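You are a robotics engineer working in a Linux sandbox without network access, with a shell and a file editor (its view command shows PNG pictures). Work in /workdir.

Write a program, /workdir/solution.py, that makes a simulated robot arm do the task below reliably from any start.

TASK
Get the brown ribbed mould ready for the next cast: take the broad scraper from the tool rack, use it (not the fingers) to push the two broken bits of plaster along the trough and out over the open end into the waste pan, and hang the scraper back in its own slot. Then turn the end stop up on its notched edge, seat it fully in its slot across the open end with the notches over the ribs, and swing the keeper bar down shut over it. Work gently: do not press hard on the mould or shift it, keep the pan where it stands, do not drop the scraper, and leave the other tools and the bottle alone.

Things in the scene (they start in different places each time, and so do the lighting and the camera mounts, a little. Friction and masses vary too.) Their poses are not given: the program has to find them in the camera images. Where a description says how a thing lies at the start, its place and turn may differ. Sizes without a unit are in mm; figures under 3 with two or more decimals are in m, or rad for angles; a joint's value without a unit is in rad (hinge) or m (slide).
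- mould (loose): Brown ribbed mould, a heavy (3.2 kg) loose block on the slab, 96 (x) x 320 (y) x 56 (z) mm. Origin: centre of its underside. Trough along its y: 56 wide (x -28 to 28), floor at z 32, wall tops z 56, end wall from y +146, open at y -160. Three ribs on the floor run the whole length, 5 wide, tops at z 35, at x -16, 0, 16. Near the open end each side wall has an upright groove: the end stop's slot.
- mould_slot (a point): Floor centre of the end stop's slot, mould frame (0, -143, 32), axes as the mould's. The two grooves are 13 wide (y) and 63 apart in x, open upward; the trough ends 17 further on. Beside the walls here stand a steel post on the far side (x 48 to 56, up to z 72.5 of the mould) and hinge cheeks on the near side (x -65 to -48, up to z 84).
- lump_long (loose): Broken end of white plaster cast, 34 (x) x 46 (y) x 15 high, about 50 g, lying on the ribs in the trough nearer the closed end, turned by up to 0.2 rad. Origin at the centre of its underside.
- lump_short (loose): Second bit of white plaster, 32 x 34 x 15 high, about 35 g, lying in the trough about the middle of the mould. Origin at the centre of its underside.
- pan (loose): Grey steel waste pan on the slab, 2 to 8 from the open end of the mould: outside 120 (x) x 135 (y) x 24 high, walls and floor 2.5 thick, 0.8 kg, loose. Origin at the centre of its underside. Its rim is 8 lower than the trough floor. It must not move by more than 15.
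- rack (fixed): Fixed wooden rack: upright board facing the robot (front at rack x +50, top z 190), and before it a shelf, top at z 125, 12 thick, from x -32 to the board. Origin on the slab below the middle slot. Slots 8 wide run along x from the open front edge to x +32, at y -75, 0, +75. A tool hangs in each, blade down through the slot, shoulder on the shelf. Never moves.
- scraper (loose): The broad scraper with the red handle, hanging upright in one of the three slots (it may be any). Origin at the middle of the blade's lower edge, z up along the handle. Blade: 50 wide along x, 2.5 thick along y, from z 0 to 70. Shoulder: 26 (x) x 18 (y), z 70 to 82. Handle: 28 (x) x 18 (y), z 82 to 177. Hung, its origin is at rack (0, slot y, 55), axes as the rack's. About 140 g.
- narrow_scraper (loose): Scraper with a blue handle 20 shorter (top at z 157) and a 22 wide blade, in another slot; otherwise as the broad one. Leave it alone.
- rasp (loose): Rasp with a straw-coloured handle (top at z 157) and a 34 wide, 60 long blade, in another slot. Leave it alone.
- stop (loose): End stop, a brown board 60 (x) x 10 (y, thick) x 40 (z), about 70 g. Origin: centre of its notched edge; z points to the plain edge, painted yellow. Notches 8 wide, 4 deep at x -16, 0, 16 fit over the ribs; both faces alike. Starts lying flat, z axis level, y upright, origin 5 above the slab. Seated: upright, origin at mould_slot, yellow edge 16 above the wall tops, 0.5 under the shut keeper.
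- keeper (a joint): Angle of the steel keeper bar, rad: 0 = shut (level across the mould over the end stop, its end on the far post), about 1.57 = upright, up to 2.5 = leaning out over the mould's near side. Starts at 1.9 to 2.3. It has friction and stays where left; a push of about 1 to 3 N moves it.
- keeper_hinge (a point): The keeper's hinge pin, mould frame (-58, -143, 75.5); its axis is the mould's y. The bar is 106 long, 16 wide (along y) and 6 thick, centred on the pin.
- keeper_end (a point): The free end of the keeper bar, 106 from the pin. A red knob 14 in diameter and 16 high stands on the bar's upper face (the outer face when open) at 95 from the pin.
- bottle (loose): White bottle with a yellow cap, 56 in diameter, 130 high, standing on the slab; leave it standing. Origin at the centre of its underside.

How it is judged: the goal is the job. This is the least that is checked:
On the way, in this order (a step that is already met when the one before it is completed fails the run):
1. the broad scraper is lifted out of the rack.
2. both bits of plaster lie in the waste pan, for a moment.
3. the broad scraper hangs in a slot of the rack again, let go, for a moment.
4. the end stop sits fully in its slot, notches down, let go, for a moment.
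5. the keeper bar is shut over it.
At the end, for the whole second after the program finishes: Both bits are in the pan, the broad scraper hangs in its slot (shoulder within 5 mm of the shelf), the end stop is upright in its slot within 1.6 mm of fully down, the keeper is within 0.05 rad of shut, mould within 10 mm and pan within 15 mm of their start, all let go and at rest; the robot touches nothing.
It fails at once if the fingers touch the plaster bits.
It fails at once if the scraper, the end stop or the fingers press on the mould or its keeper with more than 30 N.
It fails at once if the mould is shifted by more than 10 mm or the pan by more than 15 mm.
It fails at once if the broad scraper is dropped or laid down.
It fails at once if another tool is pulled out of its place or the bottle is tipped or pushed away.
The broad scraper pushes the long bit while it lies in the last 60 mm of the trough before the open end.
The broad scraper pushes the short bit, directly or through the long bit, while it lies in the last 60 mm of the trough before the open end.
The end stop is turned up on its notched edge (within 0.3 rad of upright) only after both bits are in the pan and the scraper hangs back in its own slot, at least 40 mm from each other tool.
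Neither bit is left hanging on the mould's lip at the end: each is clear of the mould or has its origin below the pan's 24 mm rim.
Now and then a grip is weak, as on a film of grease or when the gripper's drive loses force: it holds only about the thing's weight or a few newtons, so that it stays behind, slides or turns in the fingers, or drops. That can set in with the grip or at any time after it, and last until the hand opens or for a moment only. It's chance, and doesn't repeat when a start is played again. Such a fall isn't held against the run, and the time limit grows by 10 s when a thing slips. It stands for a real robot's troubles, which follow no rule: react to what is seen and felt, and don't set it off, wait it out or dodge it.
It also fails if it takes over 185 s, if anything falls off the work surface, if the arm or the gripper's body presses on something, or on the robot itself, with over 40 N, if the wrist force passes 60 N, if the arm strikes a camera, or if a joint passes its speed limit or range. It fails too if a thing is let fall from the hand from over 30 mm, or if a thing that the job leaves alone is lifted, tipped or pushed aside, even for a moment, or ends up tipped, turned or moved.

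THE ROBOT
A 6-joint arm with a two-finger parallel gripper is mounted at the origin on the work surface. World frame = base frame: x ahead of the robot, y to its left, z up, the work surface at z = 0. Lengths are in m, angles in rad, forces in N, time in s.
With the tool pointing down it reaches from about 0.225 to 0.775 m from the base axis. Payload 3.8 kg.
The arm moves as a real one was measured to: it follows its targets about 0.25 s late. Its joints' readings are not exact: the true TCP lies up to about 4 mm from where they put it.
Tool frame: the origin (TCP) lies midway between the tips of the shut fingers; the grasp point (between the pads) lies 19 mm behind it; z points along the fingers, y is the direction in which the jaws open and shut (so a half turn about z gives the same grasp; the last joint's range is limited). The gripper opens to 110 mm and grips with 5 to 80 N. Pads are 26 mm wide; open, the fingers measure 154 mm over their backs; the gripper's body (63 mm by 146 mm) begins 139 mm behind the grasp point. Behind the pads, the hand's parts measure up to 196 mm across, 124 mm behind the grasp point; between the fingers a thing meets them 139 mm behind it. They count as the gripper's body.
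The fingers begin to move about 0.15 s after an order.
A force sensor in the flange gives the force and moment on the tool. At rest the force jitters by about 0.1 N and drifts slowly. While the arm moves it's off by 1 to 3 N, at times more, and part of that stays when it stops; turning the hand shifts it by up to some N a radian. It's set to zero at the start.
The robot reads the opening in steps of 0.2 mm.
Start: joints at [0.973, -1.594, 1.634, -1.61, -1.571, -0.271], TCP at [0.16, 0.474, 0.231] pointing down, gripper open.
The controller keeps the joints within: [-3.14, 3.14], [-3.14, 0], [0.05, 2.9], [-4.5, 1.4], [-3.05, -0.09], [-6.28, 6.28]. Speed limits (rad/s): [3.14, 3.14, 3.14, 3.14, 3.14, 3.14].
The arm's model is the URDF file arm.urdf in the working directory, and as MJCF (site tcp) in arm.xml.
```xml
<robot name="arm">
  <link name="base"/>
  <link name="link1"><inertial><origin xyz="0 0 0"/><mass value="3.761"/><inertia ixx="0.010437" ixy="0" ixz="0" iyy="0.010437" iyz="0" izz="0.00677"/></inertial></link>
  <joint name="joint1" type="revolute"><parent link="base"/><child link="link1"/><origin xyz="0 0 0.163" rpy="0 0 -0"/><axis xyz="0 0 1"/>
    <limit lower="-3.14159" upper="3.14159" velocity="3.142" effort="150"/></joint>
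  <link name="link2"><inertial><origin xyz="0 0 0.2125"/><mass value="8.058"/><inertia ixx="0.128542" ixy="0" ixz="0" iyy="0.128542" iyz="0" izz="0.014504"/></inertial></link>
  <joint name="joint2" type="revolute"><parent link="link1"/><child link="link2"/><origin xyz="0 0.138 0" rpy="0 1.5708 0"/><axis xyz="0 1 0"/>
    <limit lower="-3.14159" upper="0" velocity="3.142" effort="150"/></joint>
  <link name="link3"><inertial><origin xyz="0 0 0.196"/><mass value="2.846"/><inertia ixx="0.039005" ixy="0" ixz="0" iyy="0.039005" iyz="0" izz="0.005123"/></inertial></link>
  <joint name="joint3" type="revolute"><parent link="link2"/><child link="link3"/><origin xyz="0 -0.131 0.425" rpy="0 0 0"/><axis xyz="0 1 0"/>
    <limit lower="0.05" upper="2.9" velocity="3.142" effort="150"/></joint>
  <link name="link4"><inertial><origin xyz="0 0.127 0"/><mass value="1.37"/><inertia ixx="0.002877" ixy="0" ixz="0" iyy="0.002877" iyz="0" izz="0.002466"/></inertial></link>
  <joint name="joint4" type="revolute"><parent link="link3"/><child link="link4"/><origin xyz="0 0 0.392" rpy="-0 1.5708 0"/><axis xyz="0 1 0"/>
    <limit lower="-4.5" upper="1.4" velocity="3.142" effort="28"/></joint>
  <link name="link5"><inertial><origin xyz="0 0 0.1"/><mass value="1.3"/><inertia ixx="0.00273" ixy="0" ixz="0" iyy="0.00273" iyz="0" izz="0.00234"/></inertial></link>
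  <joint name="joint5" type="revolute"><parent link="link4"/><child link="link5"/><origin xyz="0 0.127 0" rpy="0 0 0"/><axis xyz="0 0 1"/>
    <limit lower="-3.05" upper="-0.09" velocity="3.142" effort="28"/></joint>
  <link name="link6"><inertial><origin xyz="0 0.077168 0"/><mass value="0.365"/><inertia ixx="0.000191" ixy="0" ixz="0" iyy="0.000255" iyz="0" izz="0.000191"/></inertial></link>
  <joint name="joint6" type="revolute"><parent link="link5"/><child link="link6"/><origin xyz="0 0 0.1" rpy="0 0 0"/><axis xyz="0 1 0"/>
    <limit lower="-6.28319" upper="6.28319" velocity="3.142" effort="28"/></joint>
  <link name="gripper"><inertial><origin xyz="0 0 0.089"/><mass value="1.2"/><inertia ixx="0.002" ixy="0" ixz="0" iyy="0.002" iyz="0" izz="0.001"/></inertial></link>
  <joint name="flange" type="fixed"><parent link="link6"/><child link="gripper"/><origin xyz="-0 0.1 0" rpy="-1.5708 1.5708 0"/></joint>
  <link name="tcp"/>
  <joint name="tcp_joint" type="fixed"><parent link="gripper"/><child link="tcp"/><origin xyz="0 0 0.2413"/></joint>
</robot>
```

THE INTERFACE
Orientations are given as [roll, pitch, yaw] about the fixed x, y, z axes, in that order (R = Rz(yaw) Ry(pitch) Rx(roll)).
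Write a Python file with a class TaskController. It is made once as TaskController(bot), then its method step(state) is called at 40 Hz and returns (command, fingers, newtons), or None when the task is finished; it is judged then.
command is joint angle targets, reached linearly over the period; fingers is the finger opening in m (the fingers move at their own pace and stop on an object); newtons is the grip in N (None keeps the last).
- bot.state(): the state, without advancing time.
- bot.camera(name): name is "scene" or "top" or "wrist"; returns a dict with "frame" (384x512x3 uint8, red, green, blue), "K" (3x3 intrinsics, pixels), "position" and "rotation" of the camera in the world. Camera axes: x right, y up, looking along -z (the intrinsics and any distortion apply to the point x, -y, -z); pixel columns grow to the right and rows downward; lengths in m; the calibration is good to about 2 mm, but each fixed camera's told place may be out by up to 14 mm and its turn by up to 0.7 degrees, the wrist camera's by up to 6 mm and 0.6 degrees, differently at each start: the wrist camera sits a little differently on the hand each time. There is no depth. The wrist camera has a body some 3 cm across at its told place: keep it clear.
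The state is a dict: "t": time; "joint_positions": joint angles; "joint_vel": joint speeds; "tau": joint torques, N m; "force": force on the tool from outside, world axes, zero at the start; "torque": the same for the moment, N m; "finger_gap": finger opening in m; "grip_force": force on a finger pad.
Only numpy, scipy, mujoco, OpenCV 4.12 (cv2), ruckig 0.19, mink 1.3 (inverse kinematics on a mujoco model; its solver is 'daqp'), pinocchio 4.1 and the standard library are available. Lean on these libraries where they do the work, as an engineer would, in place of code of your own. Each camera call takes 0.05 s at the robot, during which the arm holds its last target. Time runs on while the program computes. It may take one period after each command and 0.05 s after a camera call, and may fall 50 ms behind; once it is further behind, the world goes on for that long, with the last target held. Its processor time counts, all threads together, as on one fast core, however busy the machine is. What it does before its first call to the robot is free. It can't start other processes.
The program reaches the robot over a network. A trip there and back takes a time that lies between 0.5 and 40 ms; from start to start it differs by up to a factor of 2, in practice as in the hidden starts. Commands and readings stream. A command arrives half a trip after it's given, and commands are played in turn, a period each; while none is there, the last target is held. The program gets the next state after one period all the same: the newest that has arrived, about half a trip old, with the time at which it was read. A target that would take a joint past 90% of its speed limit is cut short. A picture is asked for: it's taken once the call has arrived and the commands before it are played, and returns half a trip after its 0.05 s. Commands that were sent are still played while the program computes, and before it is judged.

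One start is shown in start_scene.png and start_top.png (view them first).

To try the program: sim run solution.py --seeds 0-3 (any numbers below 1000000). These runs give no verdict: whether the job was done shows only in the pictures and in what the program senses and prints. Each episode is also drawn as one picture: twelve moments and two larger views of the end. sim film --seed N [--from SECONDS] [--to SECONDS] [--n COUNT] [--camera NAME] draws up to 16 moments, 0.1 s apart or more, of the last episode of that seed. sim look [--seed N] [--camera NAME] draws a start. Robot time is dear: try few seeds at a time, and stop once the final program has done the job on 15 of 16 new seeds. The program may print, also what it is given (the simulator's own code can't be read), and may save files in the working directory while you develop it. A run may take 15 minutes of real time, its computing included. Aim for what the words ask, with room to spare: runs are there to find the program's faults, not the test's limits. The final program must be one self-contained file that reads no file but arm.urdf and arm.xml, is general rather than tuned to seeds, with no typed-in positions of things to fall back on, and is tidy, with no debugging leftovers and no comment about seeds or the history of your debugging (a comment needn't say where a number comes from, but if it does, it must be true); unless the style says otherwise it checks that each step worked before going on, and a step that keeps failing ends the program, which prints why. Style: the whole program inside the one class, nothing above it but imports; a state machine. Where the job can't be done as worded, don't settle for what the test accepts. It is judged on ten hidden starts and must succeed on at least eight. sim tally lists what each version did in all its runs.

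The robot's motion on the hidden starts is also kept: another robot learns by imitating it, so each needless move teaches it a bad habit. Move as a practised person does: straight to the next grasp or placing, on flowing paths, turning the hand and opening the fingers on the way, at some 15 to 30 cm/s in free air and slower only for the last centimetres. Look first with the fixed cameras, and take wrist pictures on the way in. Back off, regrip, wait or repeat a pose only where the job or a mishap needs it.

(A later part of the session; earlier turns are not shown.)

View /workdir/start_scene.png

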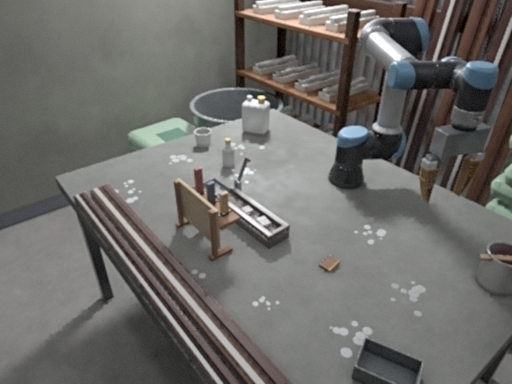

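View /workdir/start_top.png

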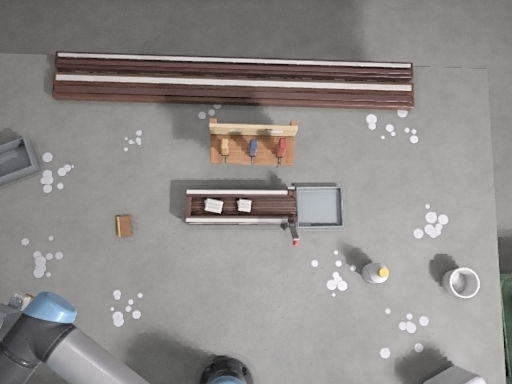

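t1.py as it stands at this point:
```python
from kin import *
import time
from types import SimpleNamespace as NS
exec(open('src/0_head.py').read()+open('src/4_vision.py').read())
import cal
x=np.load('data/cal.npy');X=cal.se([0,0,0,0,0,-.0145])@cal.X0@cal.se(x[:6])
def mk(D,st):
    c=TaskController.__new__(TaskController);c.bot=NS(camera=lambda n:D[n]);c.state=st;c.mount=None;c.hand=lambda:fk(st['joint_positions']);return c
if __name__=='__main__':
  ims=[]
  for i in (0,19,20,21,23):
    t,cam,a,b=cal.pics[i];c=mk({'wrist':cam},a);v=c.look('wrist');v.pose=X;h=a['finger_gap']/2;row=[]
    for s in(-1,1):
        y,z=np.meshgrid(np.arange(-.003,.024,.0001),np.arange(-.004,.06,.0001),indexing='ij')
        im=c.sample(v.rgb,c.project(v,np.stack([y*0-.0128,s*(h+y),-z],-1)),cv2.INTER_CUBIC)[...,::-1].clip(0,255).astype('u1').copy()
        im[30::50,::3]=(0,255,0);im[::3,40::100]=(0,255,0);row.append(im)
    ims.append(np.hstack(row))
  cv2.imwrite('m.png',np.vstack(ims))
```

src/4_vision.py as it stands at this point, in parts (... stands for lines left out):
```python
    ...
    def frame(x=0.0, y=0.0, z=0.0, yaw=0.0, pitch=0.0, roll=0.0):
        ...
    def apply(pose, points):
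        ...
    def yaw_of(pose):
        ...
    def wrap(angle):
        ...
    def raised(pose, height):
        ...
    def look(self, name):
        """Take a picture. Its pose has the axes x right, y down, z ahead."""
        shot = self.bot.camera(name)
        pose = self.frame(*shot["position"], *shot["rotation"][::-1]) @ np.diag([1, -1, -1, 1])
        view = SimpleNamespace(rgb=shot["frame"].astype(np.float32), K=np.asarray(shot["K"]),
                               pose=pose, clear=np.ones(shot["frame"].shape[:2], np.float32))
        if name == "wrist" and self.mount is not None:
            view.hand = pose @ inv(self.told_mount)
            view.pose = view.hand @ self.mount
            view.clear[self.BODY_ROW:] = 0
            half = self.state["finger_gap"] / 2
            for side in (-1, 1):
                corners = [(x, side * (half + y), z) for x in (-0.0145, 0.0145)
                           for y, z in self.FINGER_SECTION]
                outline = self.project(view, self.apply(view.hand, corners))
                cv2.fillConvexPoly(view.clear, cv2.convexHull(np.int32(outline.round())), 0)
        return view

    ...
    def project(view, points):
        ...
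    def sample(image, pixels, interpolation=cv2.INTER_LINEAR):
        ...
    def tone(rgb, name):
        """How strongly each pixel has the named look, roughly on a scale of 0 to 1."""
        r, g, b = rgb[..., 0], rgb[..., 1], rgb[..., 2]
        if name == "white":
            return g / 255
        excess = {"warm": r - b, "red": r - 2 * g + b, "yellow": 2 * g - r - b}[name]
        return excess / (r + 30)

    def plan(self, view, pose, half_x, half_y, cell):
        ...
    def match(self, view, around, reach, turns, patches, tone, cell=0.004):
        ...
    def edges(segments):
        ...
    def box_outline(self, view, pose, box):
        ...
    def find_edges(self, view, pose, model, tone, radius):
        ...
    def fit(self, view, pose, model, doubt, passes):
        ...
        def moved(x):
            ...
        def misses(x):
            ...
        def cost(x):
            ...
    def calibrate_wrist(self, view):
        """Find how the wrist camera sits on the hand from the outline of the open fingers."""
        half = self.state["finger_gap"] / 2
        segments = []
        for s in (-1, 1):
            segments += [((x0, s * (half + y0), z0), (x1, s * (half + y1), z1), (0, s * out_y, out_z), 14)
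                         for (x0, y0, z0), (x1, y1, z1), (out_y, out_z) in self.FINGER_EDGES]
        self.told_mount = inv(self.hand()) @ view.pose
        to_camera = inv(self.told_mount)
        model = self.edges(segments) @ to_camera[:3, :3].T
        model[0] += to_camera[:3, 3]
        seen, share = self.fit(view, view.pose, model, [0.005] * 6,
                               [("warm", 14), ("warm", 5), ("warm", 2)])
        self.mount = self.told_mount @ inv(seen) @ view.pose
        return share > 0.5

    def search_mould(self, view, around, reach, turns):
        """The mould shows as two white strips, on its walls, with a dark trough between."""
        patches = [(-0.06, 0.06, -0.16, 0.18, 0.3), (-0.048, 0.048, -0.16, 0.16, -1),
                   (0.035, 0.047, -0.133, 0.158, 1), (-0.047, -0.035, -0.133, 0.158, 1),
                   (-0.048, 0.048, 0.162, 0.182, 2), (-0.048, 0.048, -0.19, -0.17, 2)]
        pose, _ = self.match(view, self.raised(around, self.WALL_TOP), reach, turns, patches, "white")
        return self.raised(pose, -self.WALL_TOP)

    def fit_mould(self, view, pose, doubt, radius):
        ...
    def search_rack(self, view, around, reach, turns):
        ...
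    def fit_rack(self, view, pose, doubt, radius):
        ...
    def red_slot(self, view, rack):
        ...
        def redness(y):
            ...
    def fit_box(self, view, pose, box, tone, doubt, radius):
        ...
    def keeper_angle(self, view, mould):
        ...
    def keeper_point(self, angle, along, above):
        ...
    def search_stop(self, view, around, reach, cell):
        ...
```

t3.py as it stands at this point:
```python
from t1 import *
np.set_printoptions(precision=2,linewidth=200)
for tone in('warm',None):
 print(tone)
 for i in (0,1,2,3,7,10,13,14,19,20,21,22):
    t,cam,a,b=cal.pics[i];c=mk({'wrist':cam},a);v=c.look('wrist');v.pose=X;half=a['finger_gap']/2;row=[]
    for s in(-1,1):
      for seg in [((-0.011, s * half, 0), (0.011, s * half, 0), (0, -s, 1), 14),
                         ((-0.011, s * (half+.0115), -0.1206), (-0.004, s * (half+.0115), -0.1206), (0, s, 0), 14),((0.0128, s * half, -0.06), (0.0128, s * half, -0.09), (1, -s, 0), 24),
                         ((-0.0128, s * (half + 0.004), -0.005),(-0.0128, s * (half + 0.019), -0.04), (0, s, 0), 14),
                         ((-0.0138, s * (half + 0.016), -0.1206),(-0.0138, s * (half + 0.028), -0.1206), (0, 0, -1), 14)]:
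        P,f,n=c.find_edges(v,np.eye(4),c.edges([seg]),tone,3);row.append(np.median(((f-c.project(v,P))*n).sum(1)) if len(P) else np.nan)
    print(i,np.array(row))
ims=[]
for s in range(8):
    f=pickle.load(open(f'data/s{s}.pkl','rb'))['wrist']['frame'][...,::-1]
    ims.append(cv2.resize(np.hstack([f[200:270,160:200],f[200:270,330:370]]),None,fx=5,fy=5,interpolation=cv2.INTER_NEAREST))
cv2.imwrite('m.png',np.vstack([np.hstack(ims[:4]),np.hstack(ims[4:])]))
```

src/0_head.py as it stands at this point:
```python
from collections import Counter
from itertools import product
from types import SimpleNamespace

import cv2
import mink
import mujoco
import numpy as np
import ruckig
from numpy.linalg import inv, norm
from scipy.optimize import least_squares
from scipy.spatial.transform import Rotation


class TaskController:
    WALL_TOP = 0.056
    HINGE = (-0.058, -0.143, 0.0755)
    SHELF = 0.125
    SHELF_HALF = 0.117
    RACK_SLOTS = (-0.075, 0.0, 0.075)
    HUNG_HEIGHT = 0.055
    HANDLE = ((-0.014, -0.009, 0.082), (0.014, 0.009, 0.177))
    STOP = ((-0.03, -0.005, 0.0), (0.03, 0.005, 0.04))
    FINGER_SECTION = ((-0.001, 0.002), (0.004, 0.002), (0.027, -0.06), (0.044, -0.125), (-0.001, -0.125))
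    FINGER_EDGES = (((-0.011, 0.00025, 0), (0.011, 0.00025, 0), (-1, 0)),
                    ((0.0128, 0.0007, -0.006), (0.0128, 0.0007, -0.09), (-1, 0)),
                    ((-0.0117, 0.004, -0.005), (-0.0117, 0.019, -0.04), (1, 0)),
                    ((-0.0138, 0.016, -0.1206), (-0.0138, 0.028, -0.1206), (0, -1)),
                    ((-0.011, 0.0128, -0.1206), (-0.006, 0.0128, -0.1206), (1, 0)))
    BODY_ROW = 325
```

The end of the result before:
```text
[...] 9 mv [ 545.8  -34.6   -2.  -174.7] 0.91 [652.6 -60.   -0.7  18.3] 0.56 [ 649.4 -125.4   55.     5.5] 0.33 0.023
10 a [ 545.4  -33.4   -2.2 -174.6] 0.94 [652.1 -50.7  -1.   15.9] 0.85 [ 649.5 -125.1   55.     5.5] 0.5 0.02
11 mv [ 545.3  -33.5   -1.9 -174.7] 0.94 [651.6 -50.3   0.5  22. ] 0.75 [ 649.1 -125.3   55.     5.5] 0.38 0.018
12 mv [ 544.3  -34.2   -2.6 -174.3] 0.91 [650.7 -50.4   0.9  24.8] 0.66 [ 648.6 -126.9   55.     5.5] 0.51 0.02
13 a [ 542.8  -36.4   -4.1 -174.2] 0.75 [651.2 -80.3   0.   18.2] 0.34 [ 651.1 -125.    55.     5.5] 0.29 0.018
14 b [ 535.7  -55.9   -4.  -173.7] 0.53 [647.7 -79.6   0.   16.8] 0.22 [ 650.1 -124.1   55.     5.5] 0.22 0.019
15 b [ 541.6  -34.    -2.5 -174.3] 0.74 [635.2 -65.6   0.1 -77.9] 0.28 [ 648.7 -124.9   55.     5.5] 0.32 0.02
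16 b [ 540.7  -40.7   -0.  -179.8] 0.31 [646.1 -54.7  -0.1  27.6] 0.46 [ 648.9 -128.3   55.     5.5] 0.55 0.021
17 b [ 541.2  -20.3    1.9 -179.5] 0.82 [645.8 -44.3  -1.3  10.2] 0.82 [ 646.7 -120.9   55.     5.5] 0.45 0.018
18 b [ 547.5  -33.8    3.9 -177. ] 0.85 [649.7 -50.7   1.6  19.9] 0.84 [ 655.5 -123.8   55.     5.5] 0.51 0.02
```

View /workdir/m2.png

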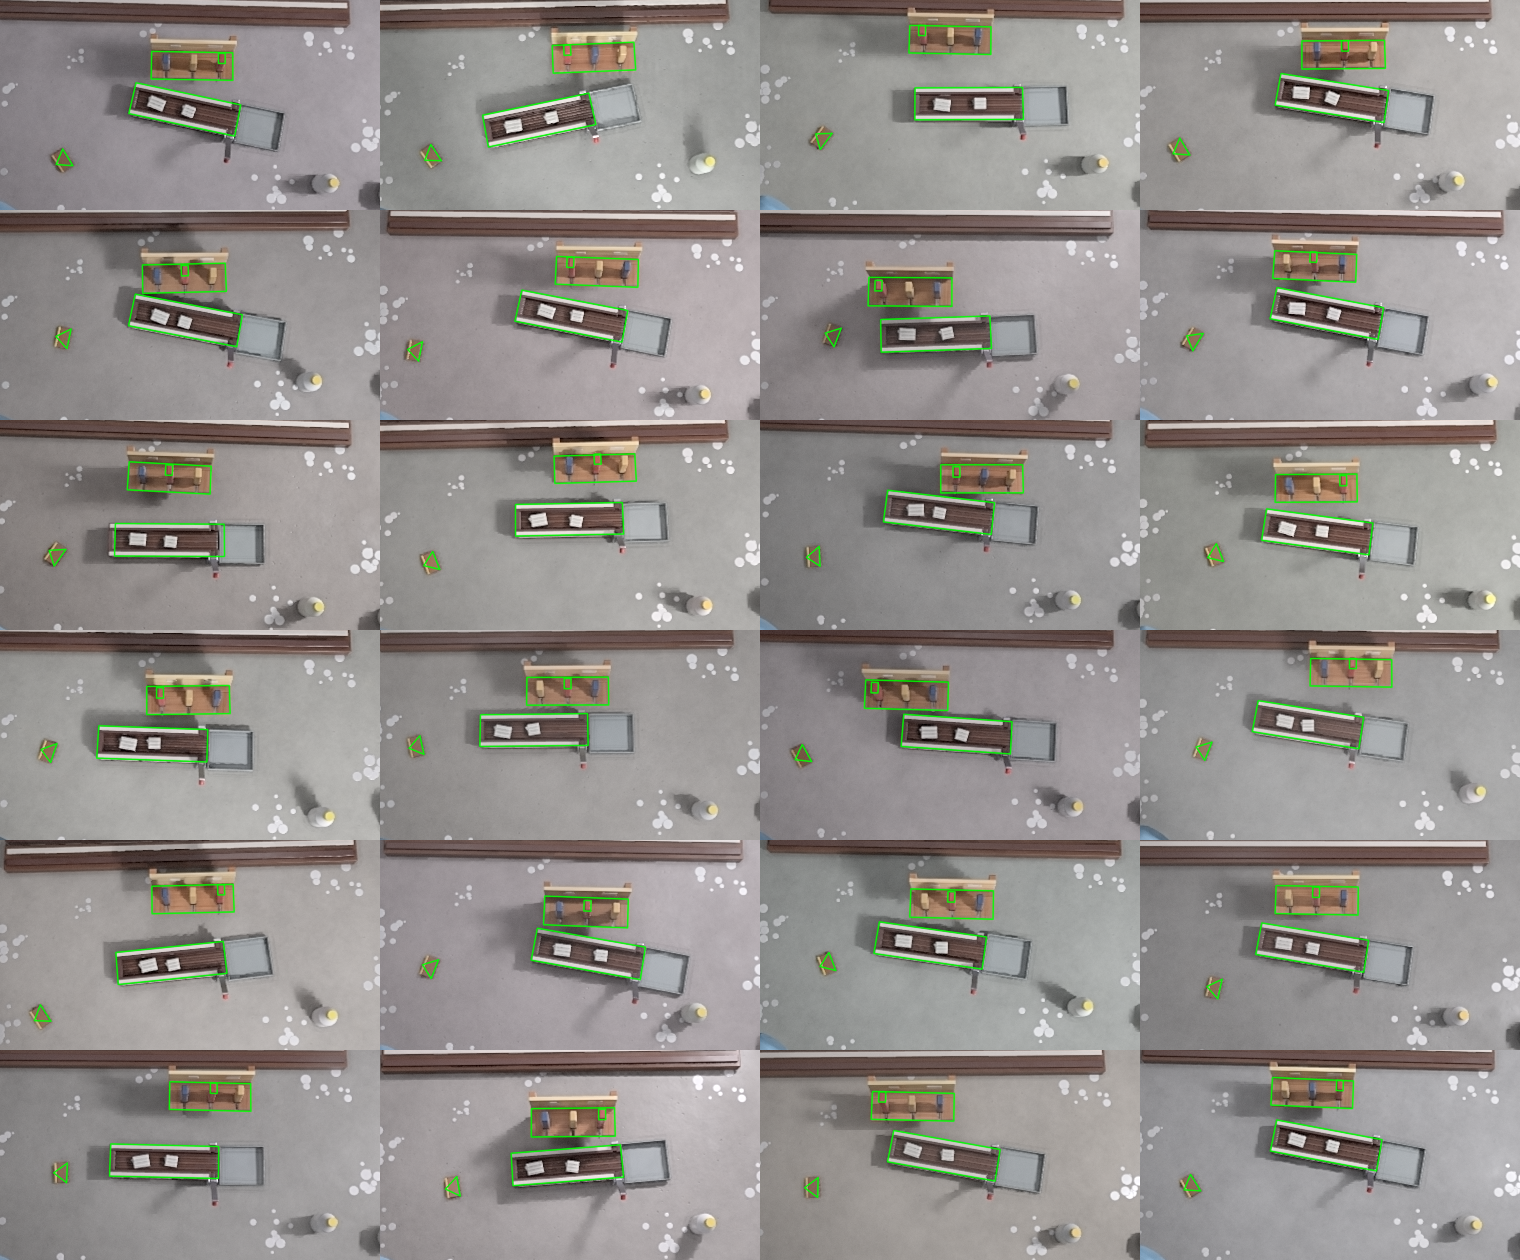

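```bash
cd /workdir; python - <<'E'
s=open('src/4_vision.py').read()
a=s.index("        seen, share = self.fit(view, view.pose");b=s.index("        self.mount = self.told")
s=s[:a]+"""        seen, _ = self.fit(view, view.pose, model, [0.004] * 3 + [0, 0, 0.003], [("tan", 18), ("tan", 6)])
        seen, share = self.fit(view, seen, model, [0.004] * 3 + [0.003, 0.003, 0.005],
                               [("warm", 2.5), ("warm", 2)])
"""+s[b:]
s=s.replace("""            return g / 255
""","""            return g / 255
        if name == "tan":
            return np.minimum(r - b, 25) / 100
""")
a=s.index("        patches = [(-0.06, 0.06");b=s.index("        pose, _ = self.match(view, self.raised(around, self.WALL")
s=s[:a]+"""        patches = [(-0.06, 0.06, -0.16, 0.18, 0.3), (-0.048, 0.048, -0.16, 0.16, -1),
                   (-0.03, 0.03, 0.16, 0.18, 2), (-0.03, 0.03, 0.14, 0.16, -4)]
        for x0, x1 in ((-0.047, -0.035), (0.035, 0.047)):
            patches += [(x0, x1, -0.133, 0.158, 1), (x0, x1, -0.133, -0.11, 3),
                        (x0, x1, -0.156, -0.133, -6)]
"""+s[b:]
open('src/4_vision.py','w').write(s)
E
OMP_NUM_THREADS=1 python t2.py | cut -c1-150
```

```text
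0 True [ 0.2 -0.1  1.2  1.4 -4.3 -1. ] 0.010653044
1 True [ 0.1 -0.   1.3 -1.2 -5.3  0.7] 0.008854664000000012
13 True [ 0.1 -0.1  1.2  0.5 -4.9  0.1] 0.008683043000000001
21 True [ 0.1 -0.1  0.5  0.9 -1.4  0.1] 0.008643783999999988
22 True [ 0.1 -0.1  0.5  0.2 -1.4  0.5] 0.008606962999999968
0 True [-1.2 -2.7 -1.4  5.1 -2.5 -6.6] [192.  267.4] [ 555.4  -33.9    0.  -195.4] 0.99 [660.5 -51.6   0.    2.3] 0.84 [411.5 316.5   5.  588. ] 2.36 
1 True [ 3.7 -0.6  0.8  8.3  0.6  3.9] [191. 268.] [504.1  65.8   0.  186.8] 0.97 [659.9 -96.3   0.   18.6] 0.74 [419.5 380.3   5.  588. ] 1.97 0.04
2 True [-1.3  1.4  3.   7.9  4.2  0.6] [191.7 267.2] [542.  -87.3   0.   27.3] 1.0 [705.1 -27.1   0.    3.6] 0.79 [ 424.2  341.5    5.  -588. ] 2.04 0
3 True [-3.2 -1.9  1.3  7.3  6.6  5.1] [191.7 267.6] [ 581.   -58.4    0.  -173. ] 1.0 [681.4 -91.3   0.   -4.9] 0.68 [449.4 381.3   5.  558.6] 2.29 0
4 True [-2.4  6.  -0.6  4.3  1.8 -4.6] [191.9 267.3] [ 529.4  -37.     0.  -212.6] 0.99 [628.2 -34.5   0.    5.1] 0.71 [ 488.7  312.5    5.  -197.4] 2
5 True [-0.2  3.7 -3.9  5.5 -0.4  6. ] [191.4 266.2] [ 548.5  -33.3    0.  -190.9] 1.0 [ 653.8 -105.3    0.   -36.1] 0.87 [ 447.1  423.     5.  -141.9
6 True [-2.7  0.4  4.6  8.   3.   3. ] [192.2 267.4] [501.3 -15.7   0.   50.7] 0.98 [600.7  57.4   0.   10.5] 0.91 [ 492.6  280.9    5.  -321.7] 1.94 
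7 True [ 1.6  1.4  1.8  9.8 -2.3  4.7] [192. 267.] [ 560.   -16.4    0.  -160.7] 0.99 [670.6  21.2   0.  -16.6] 0.88 [ 470.1  369.1    5.  -463.6] 2.3
8 True [ 1.7 -0.2  1.4  6.2 -2.3 -6.5] [192.2 267. ] [508.9  11.7   0.   19.4] 0.99 [667.9  -0.6   0.  -26.9] 0.68 [ 455.3  322.4    5.  -558.6] 2.03 
9 True [-2.7  0.1  2.5 -1.4 -1.8 -0.8] [191.7 267.4] [590.2 -41.2   0.  -10.9] 1.0 [ 713.  -118.9    0.    -0.3] 0.96 [485.3 365.9   5.  380.5] 2.05 0
10 True [ 2.8 -1.2 -3.2  4.9  4.1  4.3] [191.8 267.4] [568.1 -17.6   0.  -95. ] 1.0 [ 645.7 -138.1    0.    23.4] 0.72 [433.7 341.8   5.   99.7] 1.97 
11 True [-1.4 -2.4 -2.7  6.6 -6.3 -3.2] [192.2 267.3] [ 522.     8.7    0.  -141.9] 1.0 [627.3   9.8   0.   -1.6] 0.59 [468.2 308.1   5.  404.9] 2.2 0
12 True [-0.8  2.6  4.9  7.9  4.6 -2. ] [190.2 264.2] [528.   67.5   0.  -33.7] 0.99 [632.4 -36.    0.   14.3] 0.9 [ 507.9  367.6    5.  -278.3] 2.13 
13 True [-2.8  0.1  3.6  1.3 -4.5 -1.6] [191.7 268.3] [577.6  74.8   0.   -2.8] 1.0 [667.2 -26.4   0.  -10.4] 0.81 [545.1 422.7   5.  245. ] 2.17 0.04
14 True [-2.1 -1.8  1.2  1.8  2.2  1.2] [190.3 267.2] [536.  -58.8   0.  -40.4] 1.0 [622.2  87.5   0.    2.7] 0.87 [473.4 390.3   5.  558.6] 2.02 0.04
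15 True [ 4.8  2.1  4.4 10.5  1.4 -0.4] [190.2 266.3] [ 572.4   45.3    0.  -144.7] 1.0 [703.  -78.1   0.    0.7] 0.63 [ 494.4  350.8    5.  -321.8] 2
16 True [ 0.3 -2.3  3.2  5.7 -0.9 -2.9] [191.4 266.6] [506.7  15.6   0.   78.9] 0.99 [670.2 -52.7   0.   -3.4] 0.93 [371.5 398.3   5.  588. ] 2.22 0.0
17 True [ 0.5  3.7  5.3  5.2 -1.7 -6.8] [192.2 267.7] [ 505.6  -67.2    0.  -161.2] 1.0 [604.4 -56.2   0.  -21.9] 0.76 [ 458.7  390.7    5.  -321.8] 2
18 True [-2.  -2.9  3.8  6.   2.2 -5.6] [192.  267.9] [ 532.6   36.9    0.  -123.7] 1.0 [631.  -24.4   0.   -6.9] 0.94 [485.5 336.    5.  418.2] 2.23 
19 True [ 2.  -0.9  0.4 -0.4  2.1 -7.9] [192.1 268.2] [ 564.5   12.2    0.  -157.5] 1.0 [678.8  -1.    0.  -11.4] 0.93 [ 444.9  289.4    5.  -179.9] 2
20 True [-1.   1.8  2.7 10.6  2.4  3. ] [191.4 267.2] [520.9   4.2   0.  -17.2] 1.0 [ 690.2 -126.4    0.   -12.9] 0.99 [491.  299.5   5.   -0. ] 2.28 
21 True [-0.9 -0.7 -1.9  1.9 -2.1  3.4] [192.4 268. ] [518.8 -24.9   0.   61.9] 1.0 [618.8 -44.4   0.   -8.3] 0.82 [469.1 301.6   5.  197.4] 2.11 0.04
22 True [ 1.1  4.2  2.9  5.1 -8.1 18.8] [188.3 265.6] [ 577.3  -32.7    0.  -199.4] 1.0 [699.5  54.2   0.  -40.4] 0.72 [497.  347.5   5.   -0. ] 2.02 
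23 True [-1.1 -0.5  4.8 10.6 -1.4 -4.7] [192.2 267.7] [ 564.8  -40.9    0.  -176.9] 1.0 [694.9   1.5   0.  -31.5] 0.93 [454.6 354.7   5.  588. ] 2.15 
[ 541.   -32.3    0.  -187.4] [649.4 -51.3   0.    5.5]
1 a [ 544.8  -34.4   -0.  -172.4] 0.77 [653.  -49.9  -0.5  20.8] 0.82 [ 655.2 -126.9   55.     5.5] 0.46 0.02
2 a [ 546.9  -13.2   -3.9 -172.6] 0.56 [651.  -53.1  -1.9  34.7] 0.51 [ 653.4 -123.2   55.     5.5] 0.62 0.017
3 a [ 546.6  -13.2   -3.5 -172.9] 0.54 [652.1 -53.1  -2.   29.8] 0.51 [ 653.2 -123.7   55.     5.5] 0.4 0.016
4 mv [ 546.4  -13.1   -2.9 -172.3] 0.56 [652.2 -53.2  -2.1  31.7] 0.53 [ 653.  -123.4   55.     5.5] 0.44 0.017
5 mv [ 542.1  -35.9   -1.8 -171.8] 0.67 [650.4 -52.2  -2.3  21. ] 0.72 [ 653.7 -127.9   55.     5.5] 0.51 0.017
6 mv [ 542.1  -34.4   -1.4 -172. ] 0.82 [650.3 -50.7  -1.6  22.8] 0.72 [ 650.7 -126.7   55.     5.5] 0.47 0.017
7 a [ 542.3  -34.1   -1.  -172.1] 0.82 [650.9 -50.3  -1.7  19.5] 0.66 [ 650.7 -126.2   55.     5.5] 0.42 0.016
8 mv [ 542.2  -34.3   -1.1 -171.9] 0.86 [650.7 -50.6  -1.8  19.6] 0.75 [ 650.6 -126.5   55.     5.5] 0.44 0.017
9 mv [ 541.2  -34.7   -1.4 -172.2] 0.93 [650.1 -68.1   0.   20.4] 0.54 [ 647.8 -125.3   55.     5.5] 0.35 0.018
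10 a [ 540.5  -34.1   -1.7 -172.2] 0.96 [648.9 -49.9  -1.8  21.9] 0.71 [ 648.2 -124.8   55.     5.5] 0.33 0.017
11 mv [ 540.4  -34.2   -1.7 -172.3] 0.96 [648.5 -50.1  -2.4  26.6] 0.72 [ 648.8 -124.9   55.     5.5] 0.41 0.017
12 mv [ 539.2  -34.8   -2.1 -172.1] 0.94 [647.3 -50.4  -1.8  29.1] 0.69 [ 650.6 -127.7   55.     5.5] 0.44 0.018
13 a [ 538.2  -33.9   -2.7 -172.5] 0.82 [647.6 -80.4  -0.   21.9] 0.35 [ 650.7 -126.5   55.     5.5] 0.46 0.018
14 b [ 539.5  -24.1   -2.  -172.7] 0.51 [647.  -79.5   0.   20.5] 0.24 [ 650.3 -125.5   55.     5.5] 0.28 0.016
15 b [ 540.   -33.6   -1.6 -171.9] 0.78 [638.2 -73.1  -0.  -34.7] 0.18 [ 646.  -124.5   55.     5.5] 0.21 0.02
16 b [ 539.5  -34.4   -0.8 -174.7] 0.32 [645.3 -49.9  -0.   26.9] 0.46 [ 648.  -125.7   55.     5.5] 0.74 0.017
17 b [ 540.5  -32.8   -0.3 -172.4] 0.85 [645.8 -49.4  -2.1  22.8] 0.81 [ 647.3 -125.1   55.     5.5] 0.58 0.016
18 b [ 541.4  -35.1   -2.  -172.9] 0.85 [644.  -51.   -2.   23.6] 0.84 [ 647.8 -122.8   55.     5.5] 0.53 0.017
```

```bash
cd /workdir; cat > t4.py <<'E'
from t1 import *
p4=lambda T:np.r_[T[:3,3]*1e3,TaskController.yaw_of(T)*1e3].round(1)
for M in (X,cal.X0@cal.se(x[:6])):
  for i in (0,1,7,21,22):
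    t,cam,a,b=cal.pics[i];c=mk({'wrist':cam},a);c.mount,c.told_mount=M,cal.X0;c.BODY_ROW=365;v=c.look('wrist')
    if i==0: s=c.search_stop(v,c.frame(.41,.33),(.08,.08),.002)
    s2,sh=c.fit_box(v,s,c.STOP,'warm',[.004,0,.004,0,.05,0],6);print(i,p4(s2),sh)
# mould/stop in start wrist view vs. top view yaw
E
python t4.py
```

```text
0 [402.3 315.2   5.  650.7] 0.7941176470588235
1 [393.5 306.6   5.  611.1] 0.6764705882352942
7 [393.4 306.6   5.  639.4] 0.4264705882352941
21 [396.5 309.6   5.  621.8] 0.4117647058823529
22 [397.1 310.2   5.  610. ] 0.29411764705882354
0 [400.  311.7   5.  639.2] 0.7941176470588235
1 [396.8 308.7   5.  603.2] 0.6911764705882353
7 [397.8 308.6   5.  623.7] 0.4411764705882353
21 [398.5 310.6   5.  625.1] 0.38235294117647056
22 [397.8 310.6   5.  604. ] 0.39705882352941174
```

```bash
cd /workdir; cat > t5.py <<'E'
from t1 import *
np.set_printoptions(precision=2,linewidth=200)
def res(c,v,half,r=3):
    row=[]
    for s in(-1,1):
      for (x0, y0, z0), (x1, y1, z1), (oy, oz) in c.FINGER_EDGES:
        P,f,n=c.find_edges(v,np.eye(4),c.edges([((x0,s*(half+y0),z0),(x1,s*(half+y1),z1),(0,s*oy,oz),14)]),'warm',r);e=((f-c.project(v,P))*n).sum(1);row.append('%5.2f/%2d'%(np.median(e) if len(P) else np.nan,len(P)))
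    return ' '.join(row)
for i in(0,13,21):
    t,cam,a,b=cal.pics[i];c=mk({'wrist':cam},a);v=c.look('wrist');v.pose=X;print(res(c,v,a['finger_gap']/2))
ims=[]
for s in range(24):
    D=pickle.load(open(f'data/s{s}.pkl','rb'));c=mk(D,D['st']);v=c.look('wrist');c.calibrate_wrist(v);v.pose=c.mount;print(s,res(c,v,.05528))
    if s in(22,12,4,0): ims.append(cv2.resize(D['wrist']['frame'][190:,:,::-1],None,fx=2,fy=2))
cv2.imwrite('m.png',np.vstack(ims))
E
python t5.py
```

View /workdir/m.png

```text
-0.06/14  0.01/14 -0.03/13  0.11/14  2.22/14  0.12/14 -0.08/14  0.08/14  0.02/14  1.89/14
-0.09/14  0.05/14  0.30/13  0.10/14  2.21/14 -0.20/10 -0.22/14 -0.31/14  0.07/14  2.05/14
 0.06/14  0.41/ 6  0.08/14  0.22/14  0.82/14 -0.08/14  0.39/ 8 -0.06/14  0.52/14  0.71/14
0  0.17/14  0.18/14  0.06/14 -0.04/14  0.14/14  0.66/14  0.20/14 -0.02/14 -0.04/14  0.19/14
1  0.75/14  0.47/14  0.48/14 -0.04/14  0.15/14  0.08/14  0.49/14 -0.10/14 -0.10/14  0.08/14
2  0.30/14  0.28/14 -0.05/14 -0.04/14  0.17/14  0.29/14  0.38/14 -0.04/13 -0.05/14  0.19/14
3  0.30/14  0.47/14  0.04/14 -0.08/14  0.33/14  0.49/14  0.10/14  0.05/14 -0.20/14  0.11/14
4  0.12/14  0.26/14  0.05/14 -0.24/14  0.03/13  0.70/ 9  0.49/ 4 -0.26/11  0.02/14  0.33/12
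5  0.16/14  0.47/14  0.09/14 -0.05/14  0.64/14  0.47/14  0.12/14  0.05/14  0.00/14  0.06/14
6  0.30/14  0.39/14  0.12/13 -0.08/11  0.31/14  1.16/14  0.19/14 -0.01/13 -0.05/14  0.14/14
7  0.14/14  0.30/14  0.08/14 -0.05/14  0.06/14  0.78/14  0.25/14 -0.13/14 -0.03/14  0.14/14
8  0.15/14  0.44/14  0.12/14 -0.22/14  0.15/14  1.23/14  0.20/14  0.06/13 -0.04/14  0.05/14
9  0.40/14  0.41/14  0.52/14  0.05/13  0.05/13  0.33/14  0.43/14 -0.02/14 -0.22/14  0.27/13
10  0.26/14  0.40/14  0.00/13 -0.22/14  0.20/14  0.75/14  0.20/14  0.04/14 -0.03/14  0.09/14
11  0.11/14  0.30/14  0.17/14 -0.06/14  0.12/14  0.66/14  0.25/14  0.16/13 -0.03/14  0.26/14
12  0.39/14  0.62/14  0.19/14 -0.02/14  0.31/14  0.19/14  0.48/14 -0.01/12 -0.06/14  0.48/13
13  0.31/14  0.53/14  0.41/13 -0.06/11  0.27/14  0.37/14  0.62/13  0.08/14 -0.04/14  0.35/14
14  0.34/ 8  0.77/ 9  0.36/14 -0.00/14  0.19/12  0.05/ 7  0.44/12 -0.07/13 -0.05/14  0.09/14
15  0.39/ 6  0.85/ 9  0.17/14 -0.01/14  1.02/12 -0.16/13  0.52/12 -0.18/13 -0.07/14  1.85/13
16  0.48/ 5  1.39/ 8  0.31/14 -0.02/14  0.36/11  0.07/ 2  0.17/13 -0.06/13  0.00/14  2.15/ 9
17  0.24/14  0.48/14  0.04/14 -0.03/14  0.10/14  1.03/14  0.23/14  0.03/14 -0.03/14  0.14/14
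18  0.28/14  0.54/14  0.20/14 -0.04/13  0.25/13  0.19/14  0.36/14 -0.14/12 -0.05/14 -0.02/14
19  0.31/14  0.51/14  0.55/14  0.02/14  0.17/14  0.26/14  0.19/14  0.44/14 -0.01/14  0.11/14
20  0.25/14  0.79/14 -0.09/14 -0.11/14  0.28/14  0.37/14  0.27/14 -0.05/14 -0.05/14  0.11/14
21  0.32/14  0.36/14  0.28/14  0.01/14  0.11/14  1.57/14  0.25/14 -0.08/14 -0.04/14  0.10/14
22  0.25/13  2.79/ 7 -2.59/ 7 -0.07/12  0.07/10  0.64/14 -0.03/14 -0.31/14 -0.02/14  0.13/14
23  0.29/14  0.43/14 -0.03/14 -0.06/12  0.15/14  0.76/14  0.35/14 -0.17/14 -0.06/14  0.18/14
```

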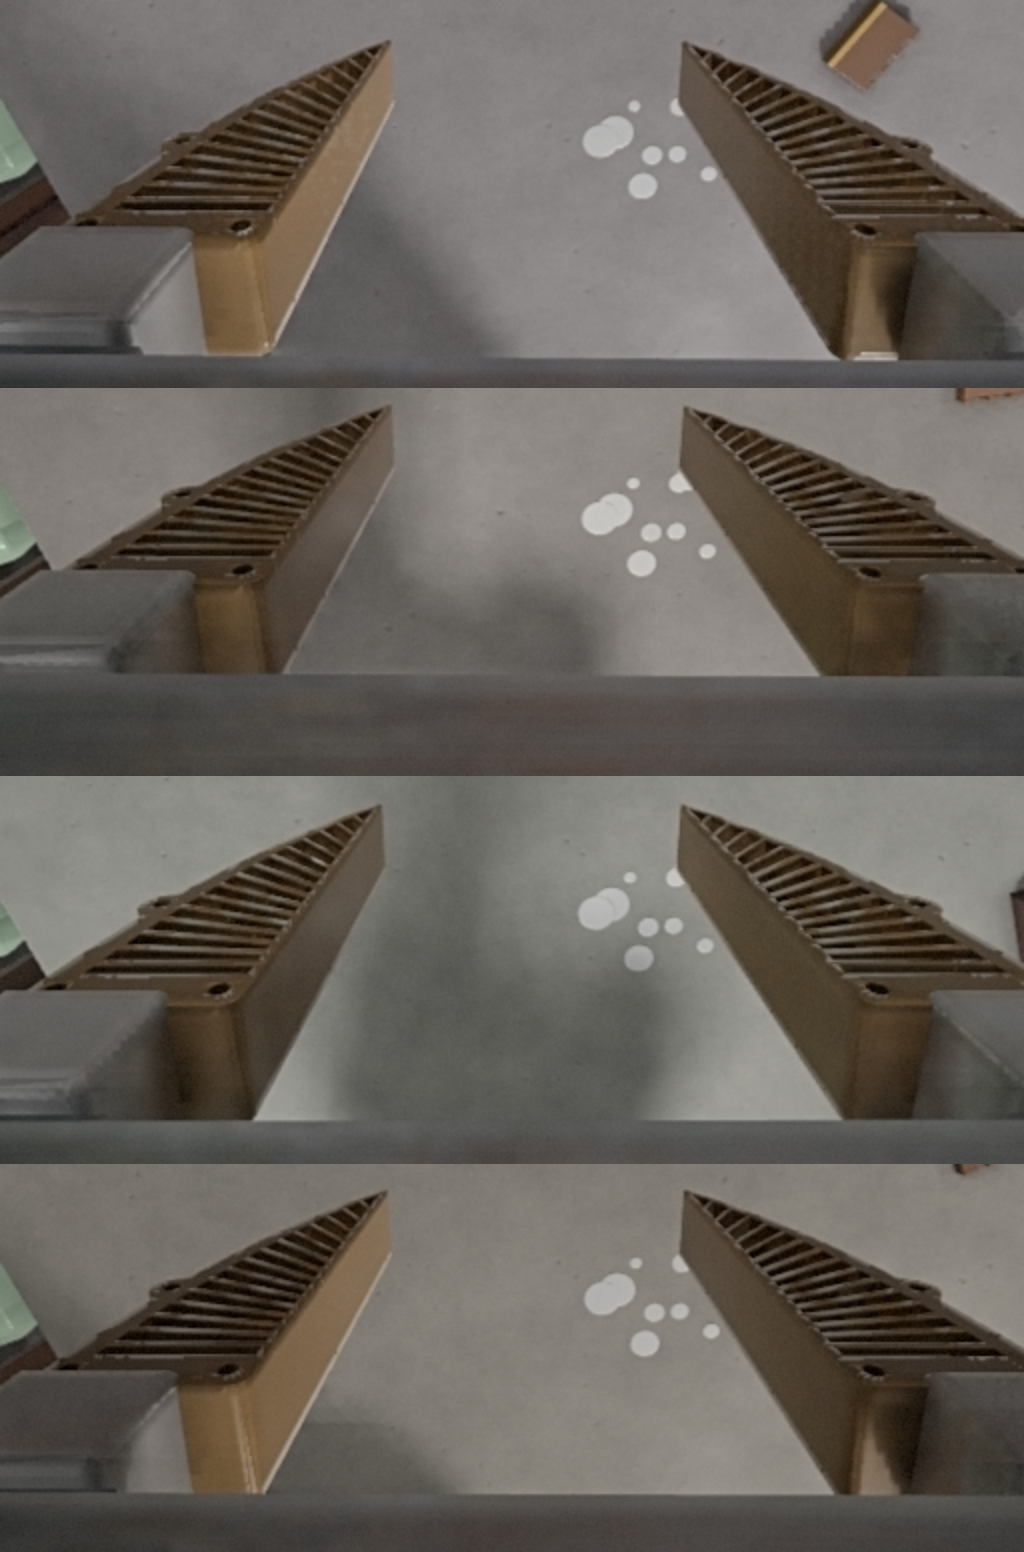

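```bash
cd /workdir; sed -i 's/0.0128, -0.1206/0.0136, -0.1206/g' src/0_head.py; python - <<'E'
s=open('src/4_vision.py').read()
s=s.replace("""        view = SimpleNamespace(rgb=shot["frame"].astype(np.float32), K=np.asarray(shot["K"]),
""","""        if name not in self.balance:
            slab = np.median(shot["frame"][::4, ::4].reshape(-1, 3), axis=0)
            self.balance[name] = np.float32(slab.mean() / slab)
        view = SimpleNamespace(rgb=shot["frame"] * self.balance[name], K=np.asarray(shot["K"]),
""").replace("""slab = np.median(shot["frame"][::4, ::4].reshape(-1, 3), axis=0)
            self.balance[name] = np.float32(slab.mean() / slab)""","""colours = shot["frame"][::4, ::4].reshape(-1, 3) + 1.0
            self.balance[name] = np.float32(np.median(colours.mean(1)[:, None] / colours, axis=0))""")
s=s.replace('[("warm", 2.5), ("warm", 2)]','[("warm", 3.5), ("warm", 2)]')
open('src/4_vision.py','w').write(s)
E
sed -i 's/c.mount=None;/c.mount=None;c.balance={};/' t1.py; OMP_NUM_THREADS=1 python t2.py | cut -c1-110
```

```text
0 True [ 0.  -0.   0.   1.1  0.2 -1. ] 0.013367304999999996
1 True [ 0.1  0.   0.2 -0.3 -0.2 -0. ] 0.00961838399999998
13 True [ 0.   0.   0.1  0.3 -0.1 -0.1] 0.009760443000000008
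21 True [-0.3 -0.  -1.   0.9  3.9  0.2] 0.01006864399999996
22 True [-0.2 -0.  -0.9  1.   4.4  0. ] 0.010129843999999999
0 True [-1.4 -3.6 -2.4  0.8 -2.1 -6.9] [191.9 265.5] [ 555.4  -33.9    0.  -195.4] 0.99 [660.5 -51.6   0.    2
1 True [ 3.5 -1.6 -0.2  3.7  1.7  3.6] [191.2 265.8] [504.1  65.8   0.  186.8] 0.97 [659.9 -96.3   0.   18.3] 
2 True [-1.3  0.4  2.1  2.7  4.1  0.6] [191.3 264.8] [542.  -87.3   0.   27.3] 1.0 [705.1 -27.1   0.    4. ] 0
3 True [-3.4 -2.8  0.3  2.9  7.1  4.5] [191.7 265.5] [ 581.   -58.4    0.  -173. ] 1.0 [681.3 -91.3   0.   -4.
4 True [-2.   5.3 -1.6  0.7 -0.2 -4.1] [191.  265.8] [ 529.4  -37.     0.  -212.6] 0.99 [628.3 -34.5   0.    8
5 True [-0.5  2.9 -4.9  1.3  0.5  5.6] [191.4 264.2] [ 548.5  -33.3    0.  -190.9] 1.0 [ 653.8 -105.3    0.   
6 True [-2.7 -0.6  3.6  3.1  2.6  3.1] [191.7 265.2] [501.3 -15.7   0.   50.7] 0.98 [600.7  57.4   0.   10.6] 
7 True [ 1.7  0.5  0.7  5.3 -3.1  4.8] [191.5 265. ] [ 560.   -16.4    0.  -160.7] 0.99 [670.6  21.2   0.  -16
8 True [ 1.7 -1.2  0.4  1.4 -2.9 -6.5] [191.7 264.9] [508.9  11.7   0.   19.4] 0.99 [668.   -0.6   0.  -27.1] 
9 True [-2.9 -0.8  1.5 -5.6 -0.9 -1.3] [191.8 265.4] [590.2 -41.2   0.  -10.9] 1.0 [ 713.  -119.     0.    -1.
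10 True [ 2.8 -2.2 -4.3 -0.   4.1  3.9] [191.5 265.2] [568.1 -17.6   0.  -95. ] 1.0 [ 644.5 -138.2    0.    -1
11 True [-1.5 -3.4 -3.7  1.7 -6.3 -3.4] [191.9 265.1] [ 522.     8.7    0.  -141.9] 1.0 [627.3   9.8   0.   -1
12 True [-0.8  1.8  4.   3.4  4.9 -2.1] [190. 262.] [528.   67.5   0.  -33.7] 0.99 [632.4 -36.1   0.   14.3] 0
13 True [-3.  -0.7  2.6 -2.6 -4.  -1.9] [191.7 266.4] [577.6  74.8   0.   -2.8] 1.0 [667.3 -26.4   0.  -10.9] 
14 True [-2.3 -2.6  0.2 -1.7  3.3  0.7] [190.6 265.5] [536.  -58.8   0.  -40.4] 1.0 [622.2  87.5   0.    2.7] 
15 True [ 4.7  1.4  3.4  7.7  2.2 -0.6] [190.5 264.9] [ 572.4   45.3    0.  -144.7] 1.0 [703.  -78.1   0.    0
16 True [ 0.6 -2.8  2.4  3.5 -1.6 -2.8] [191.3 265.6] [506.7  15.6   0.   78.9] 0.99 [670.2 -52.7   0.   -3.6]
17 True [ 0.4  2.8  4.3  0.1 -1.6 -7.1] [191.9 265.3] [ 505.6  -67.2    0.  -161.2] 1.0 [604.4 -56.3   0.  -22
18 True [-2.1 -3.8  3.   1.5  2.4 -5.8] [191.9 265.9] [ 532.6   36.9    0.  -123.7] 1.0 [631.  -24.4   0.   -6
19 True [ 1.9 -1.8 -0.6 -5.3  2.3 -8.1] [191.8 265.9] [ 564.5   12.2    0.  -157.5] 1.0 [678.8  -1.1   0.  -11
20 True [-1.3  0.9  1.8  6.3  3.8  2.3] [191.6 265. ] [520.9   4.2   0.  -17.2] 1.0 [ 690.2 -126.4    0.   -12
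21 True [-0.8 -1.7 -2.9 -3.2 -2.8  3.6] [191.8 265.8] [518.8 -24.9   0.   61.9] 1.0 [618.8 -44.4   0.   -8.9] 
22 True [-0.1  1.6  1.6 -1.3 -5.  -1.1] [192.1 265. ] [ 577.3  -32.7    0.  -199.4] 1.0 [699.5  54.2   0.  -40
23 True [-1.1 -1.5  3.8  5.4 -2.1 -4.5] [191.6 265.4] [ 564.8  -40.9    0.  -176.9] 1.0 [694.9   1.5   0.  -31
[ 541.   -32.3    0.  -187.4] [649.4 -51.3   0.    5.5]
1 a [ 543.8  -34.6    1.2 -172.5] 0.77 [652.3 -50.2   0.1  21.1] 0.75 [ 654.8 -127.5   55.     5.5] 0.44 0.016
2 a [ 546.   -13.1   -2.  -173. ] 0.56 [651.2 -53.   -1.3  23.7] 0.57 [ 652.8 -123.7   55.     5.5] 0.63 0.018
3 a [ 545.8  -13.    -1.6 -173.5] 0.54 [651.4 -53.   -1.   29.7] 0.5 [ 652.4 -124.6   55.     5.5] 0.38 0.015
4 mv [ 545.8  -13.    -1.7 -175.1] 0.56 [651.5 -53.1  -1.2  32.6] 0.49 [ 652.4 -124.1   55.     5.5] 0.37 0.01
5 mv [ 541.5  -35.6   -0.2 -172. ] 0.68 [649.9 -52.1  -1.7  20.9] 0.74 [ 653.5 -128.2   55.     5.5] 0.53 0.01
6 mv [ 541.5  -34.2   -0.3 -172. ] 0.82 [650.  -50.6  -1.1  22.4] 0.71 [ 651.  -126.9   55.     5.5] 0.5 0.016
7 a [ 541.8  -34.     0.1 -172.1] 0.82 [650.7 -50.2  -1.2  19.6] 0.66 [ 651.1 -126.7   55.     5.5] 0.42 0.015
8 mv [ 541.8  -34.2    0.1 -172. ] 0.85 [650.5 -50.5  -1.2  19.7] 0.72 [ 650.8 -126.5   55.     5.5] 0.37 0.01
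9 mv [ 540.7  -34.6   -0.2 -172.3] 0.92 [649.9 -67.7   0.   20.5] 0.57 [ 647.5 -124.    55.     5.5] 0.5 0.019
10 a [ 540.   -34.    -0.4 -172.4] 0.96 [648.8 -49.8  -1.4  21.8] 0.74 [ 649.4 -125.5   55.     5.5] 0.36 0.01
11 mv [ 539.9  -34.1   -0.5 -172.4] 0.96 [648.3 -50.   -1.7  26.6] 0.71 [ 649.2 -124.9   55.     5.5] 0.38 0.0
12 mv [ 538.7  -34.7   -0.8 -172.3] 0.94 [647.1 -50.2  -1.4  28.9] 0.69 [ 650.9 -127.5   55.     5.5] 0.44 0.0
13 a [ 537.7  -33.8   -1.1 -172.6] 0.82 [647.3 -80.4  -0.   22.4] 0.32 [ 650.5 -125.8   55.     5.5] 0.45 0.01
14 b [ 538.4  -30.3   -0.4 -172.5] 0.52 [647.2 -79.6   0.   21.1] 0.24 [ 650.7 -125.    55.     5.5] 0.28 0.01
15 b [ 540.   -33.5   -0.4 -172. ] 0.79 [649.1 -73.   -0.   24.3] 0.5 [ 645.7 -124.    55.     5.5] 0.28 0.017
16 b [ 539.5  -33.4   -0.3 -174.1] 0.32 [645.7 -49.3  -0.   26.1] 0.46 [ 648.4 -125.3   55.     5.5] 0.67 0.01
17 b [ 540.4  -33.8    0.3 -171.7] 0.84 [645.7 -50.   -1.3  24.5] 0.84 [ 651.8 -122.6   55.     5.5] 0.68 0.02
18 b [ 540.1  -34.9   -1.6 -172.8] 0.85 [643.1 -50.8  -1.9  23.6] 0.87 [ 647.4 -122.7   55.     5.5] 0.53 0.01
```

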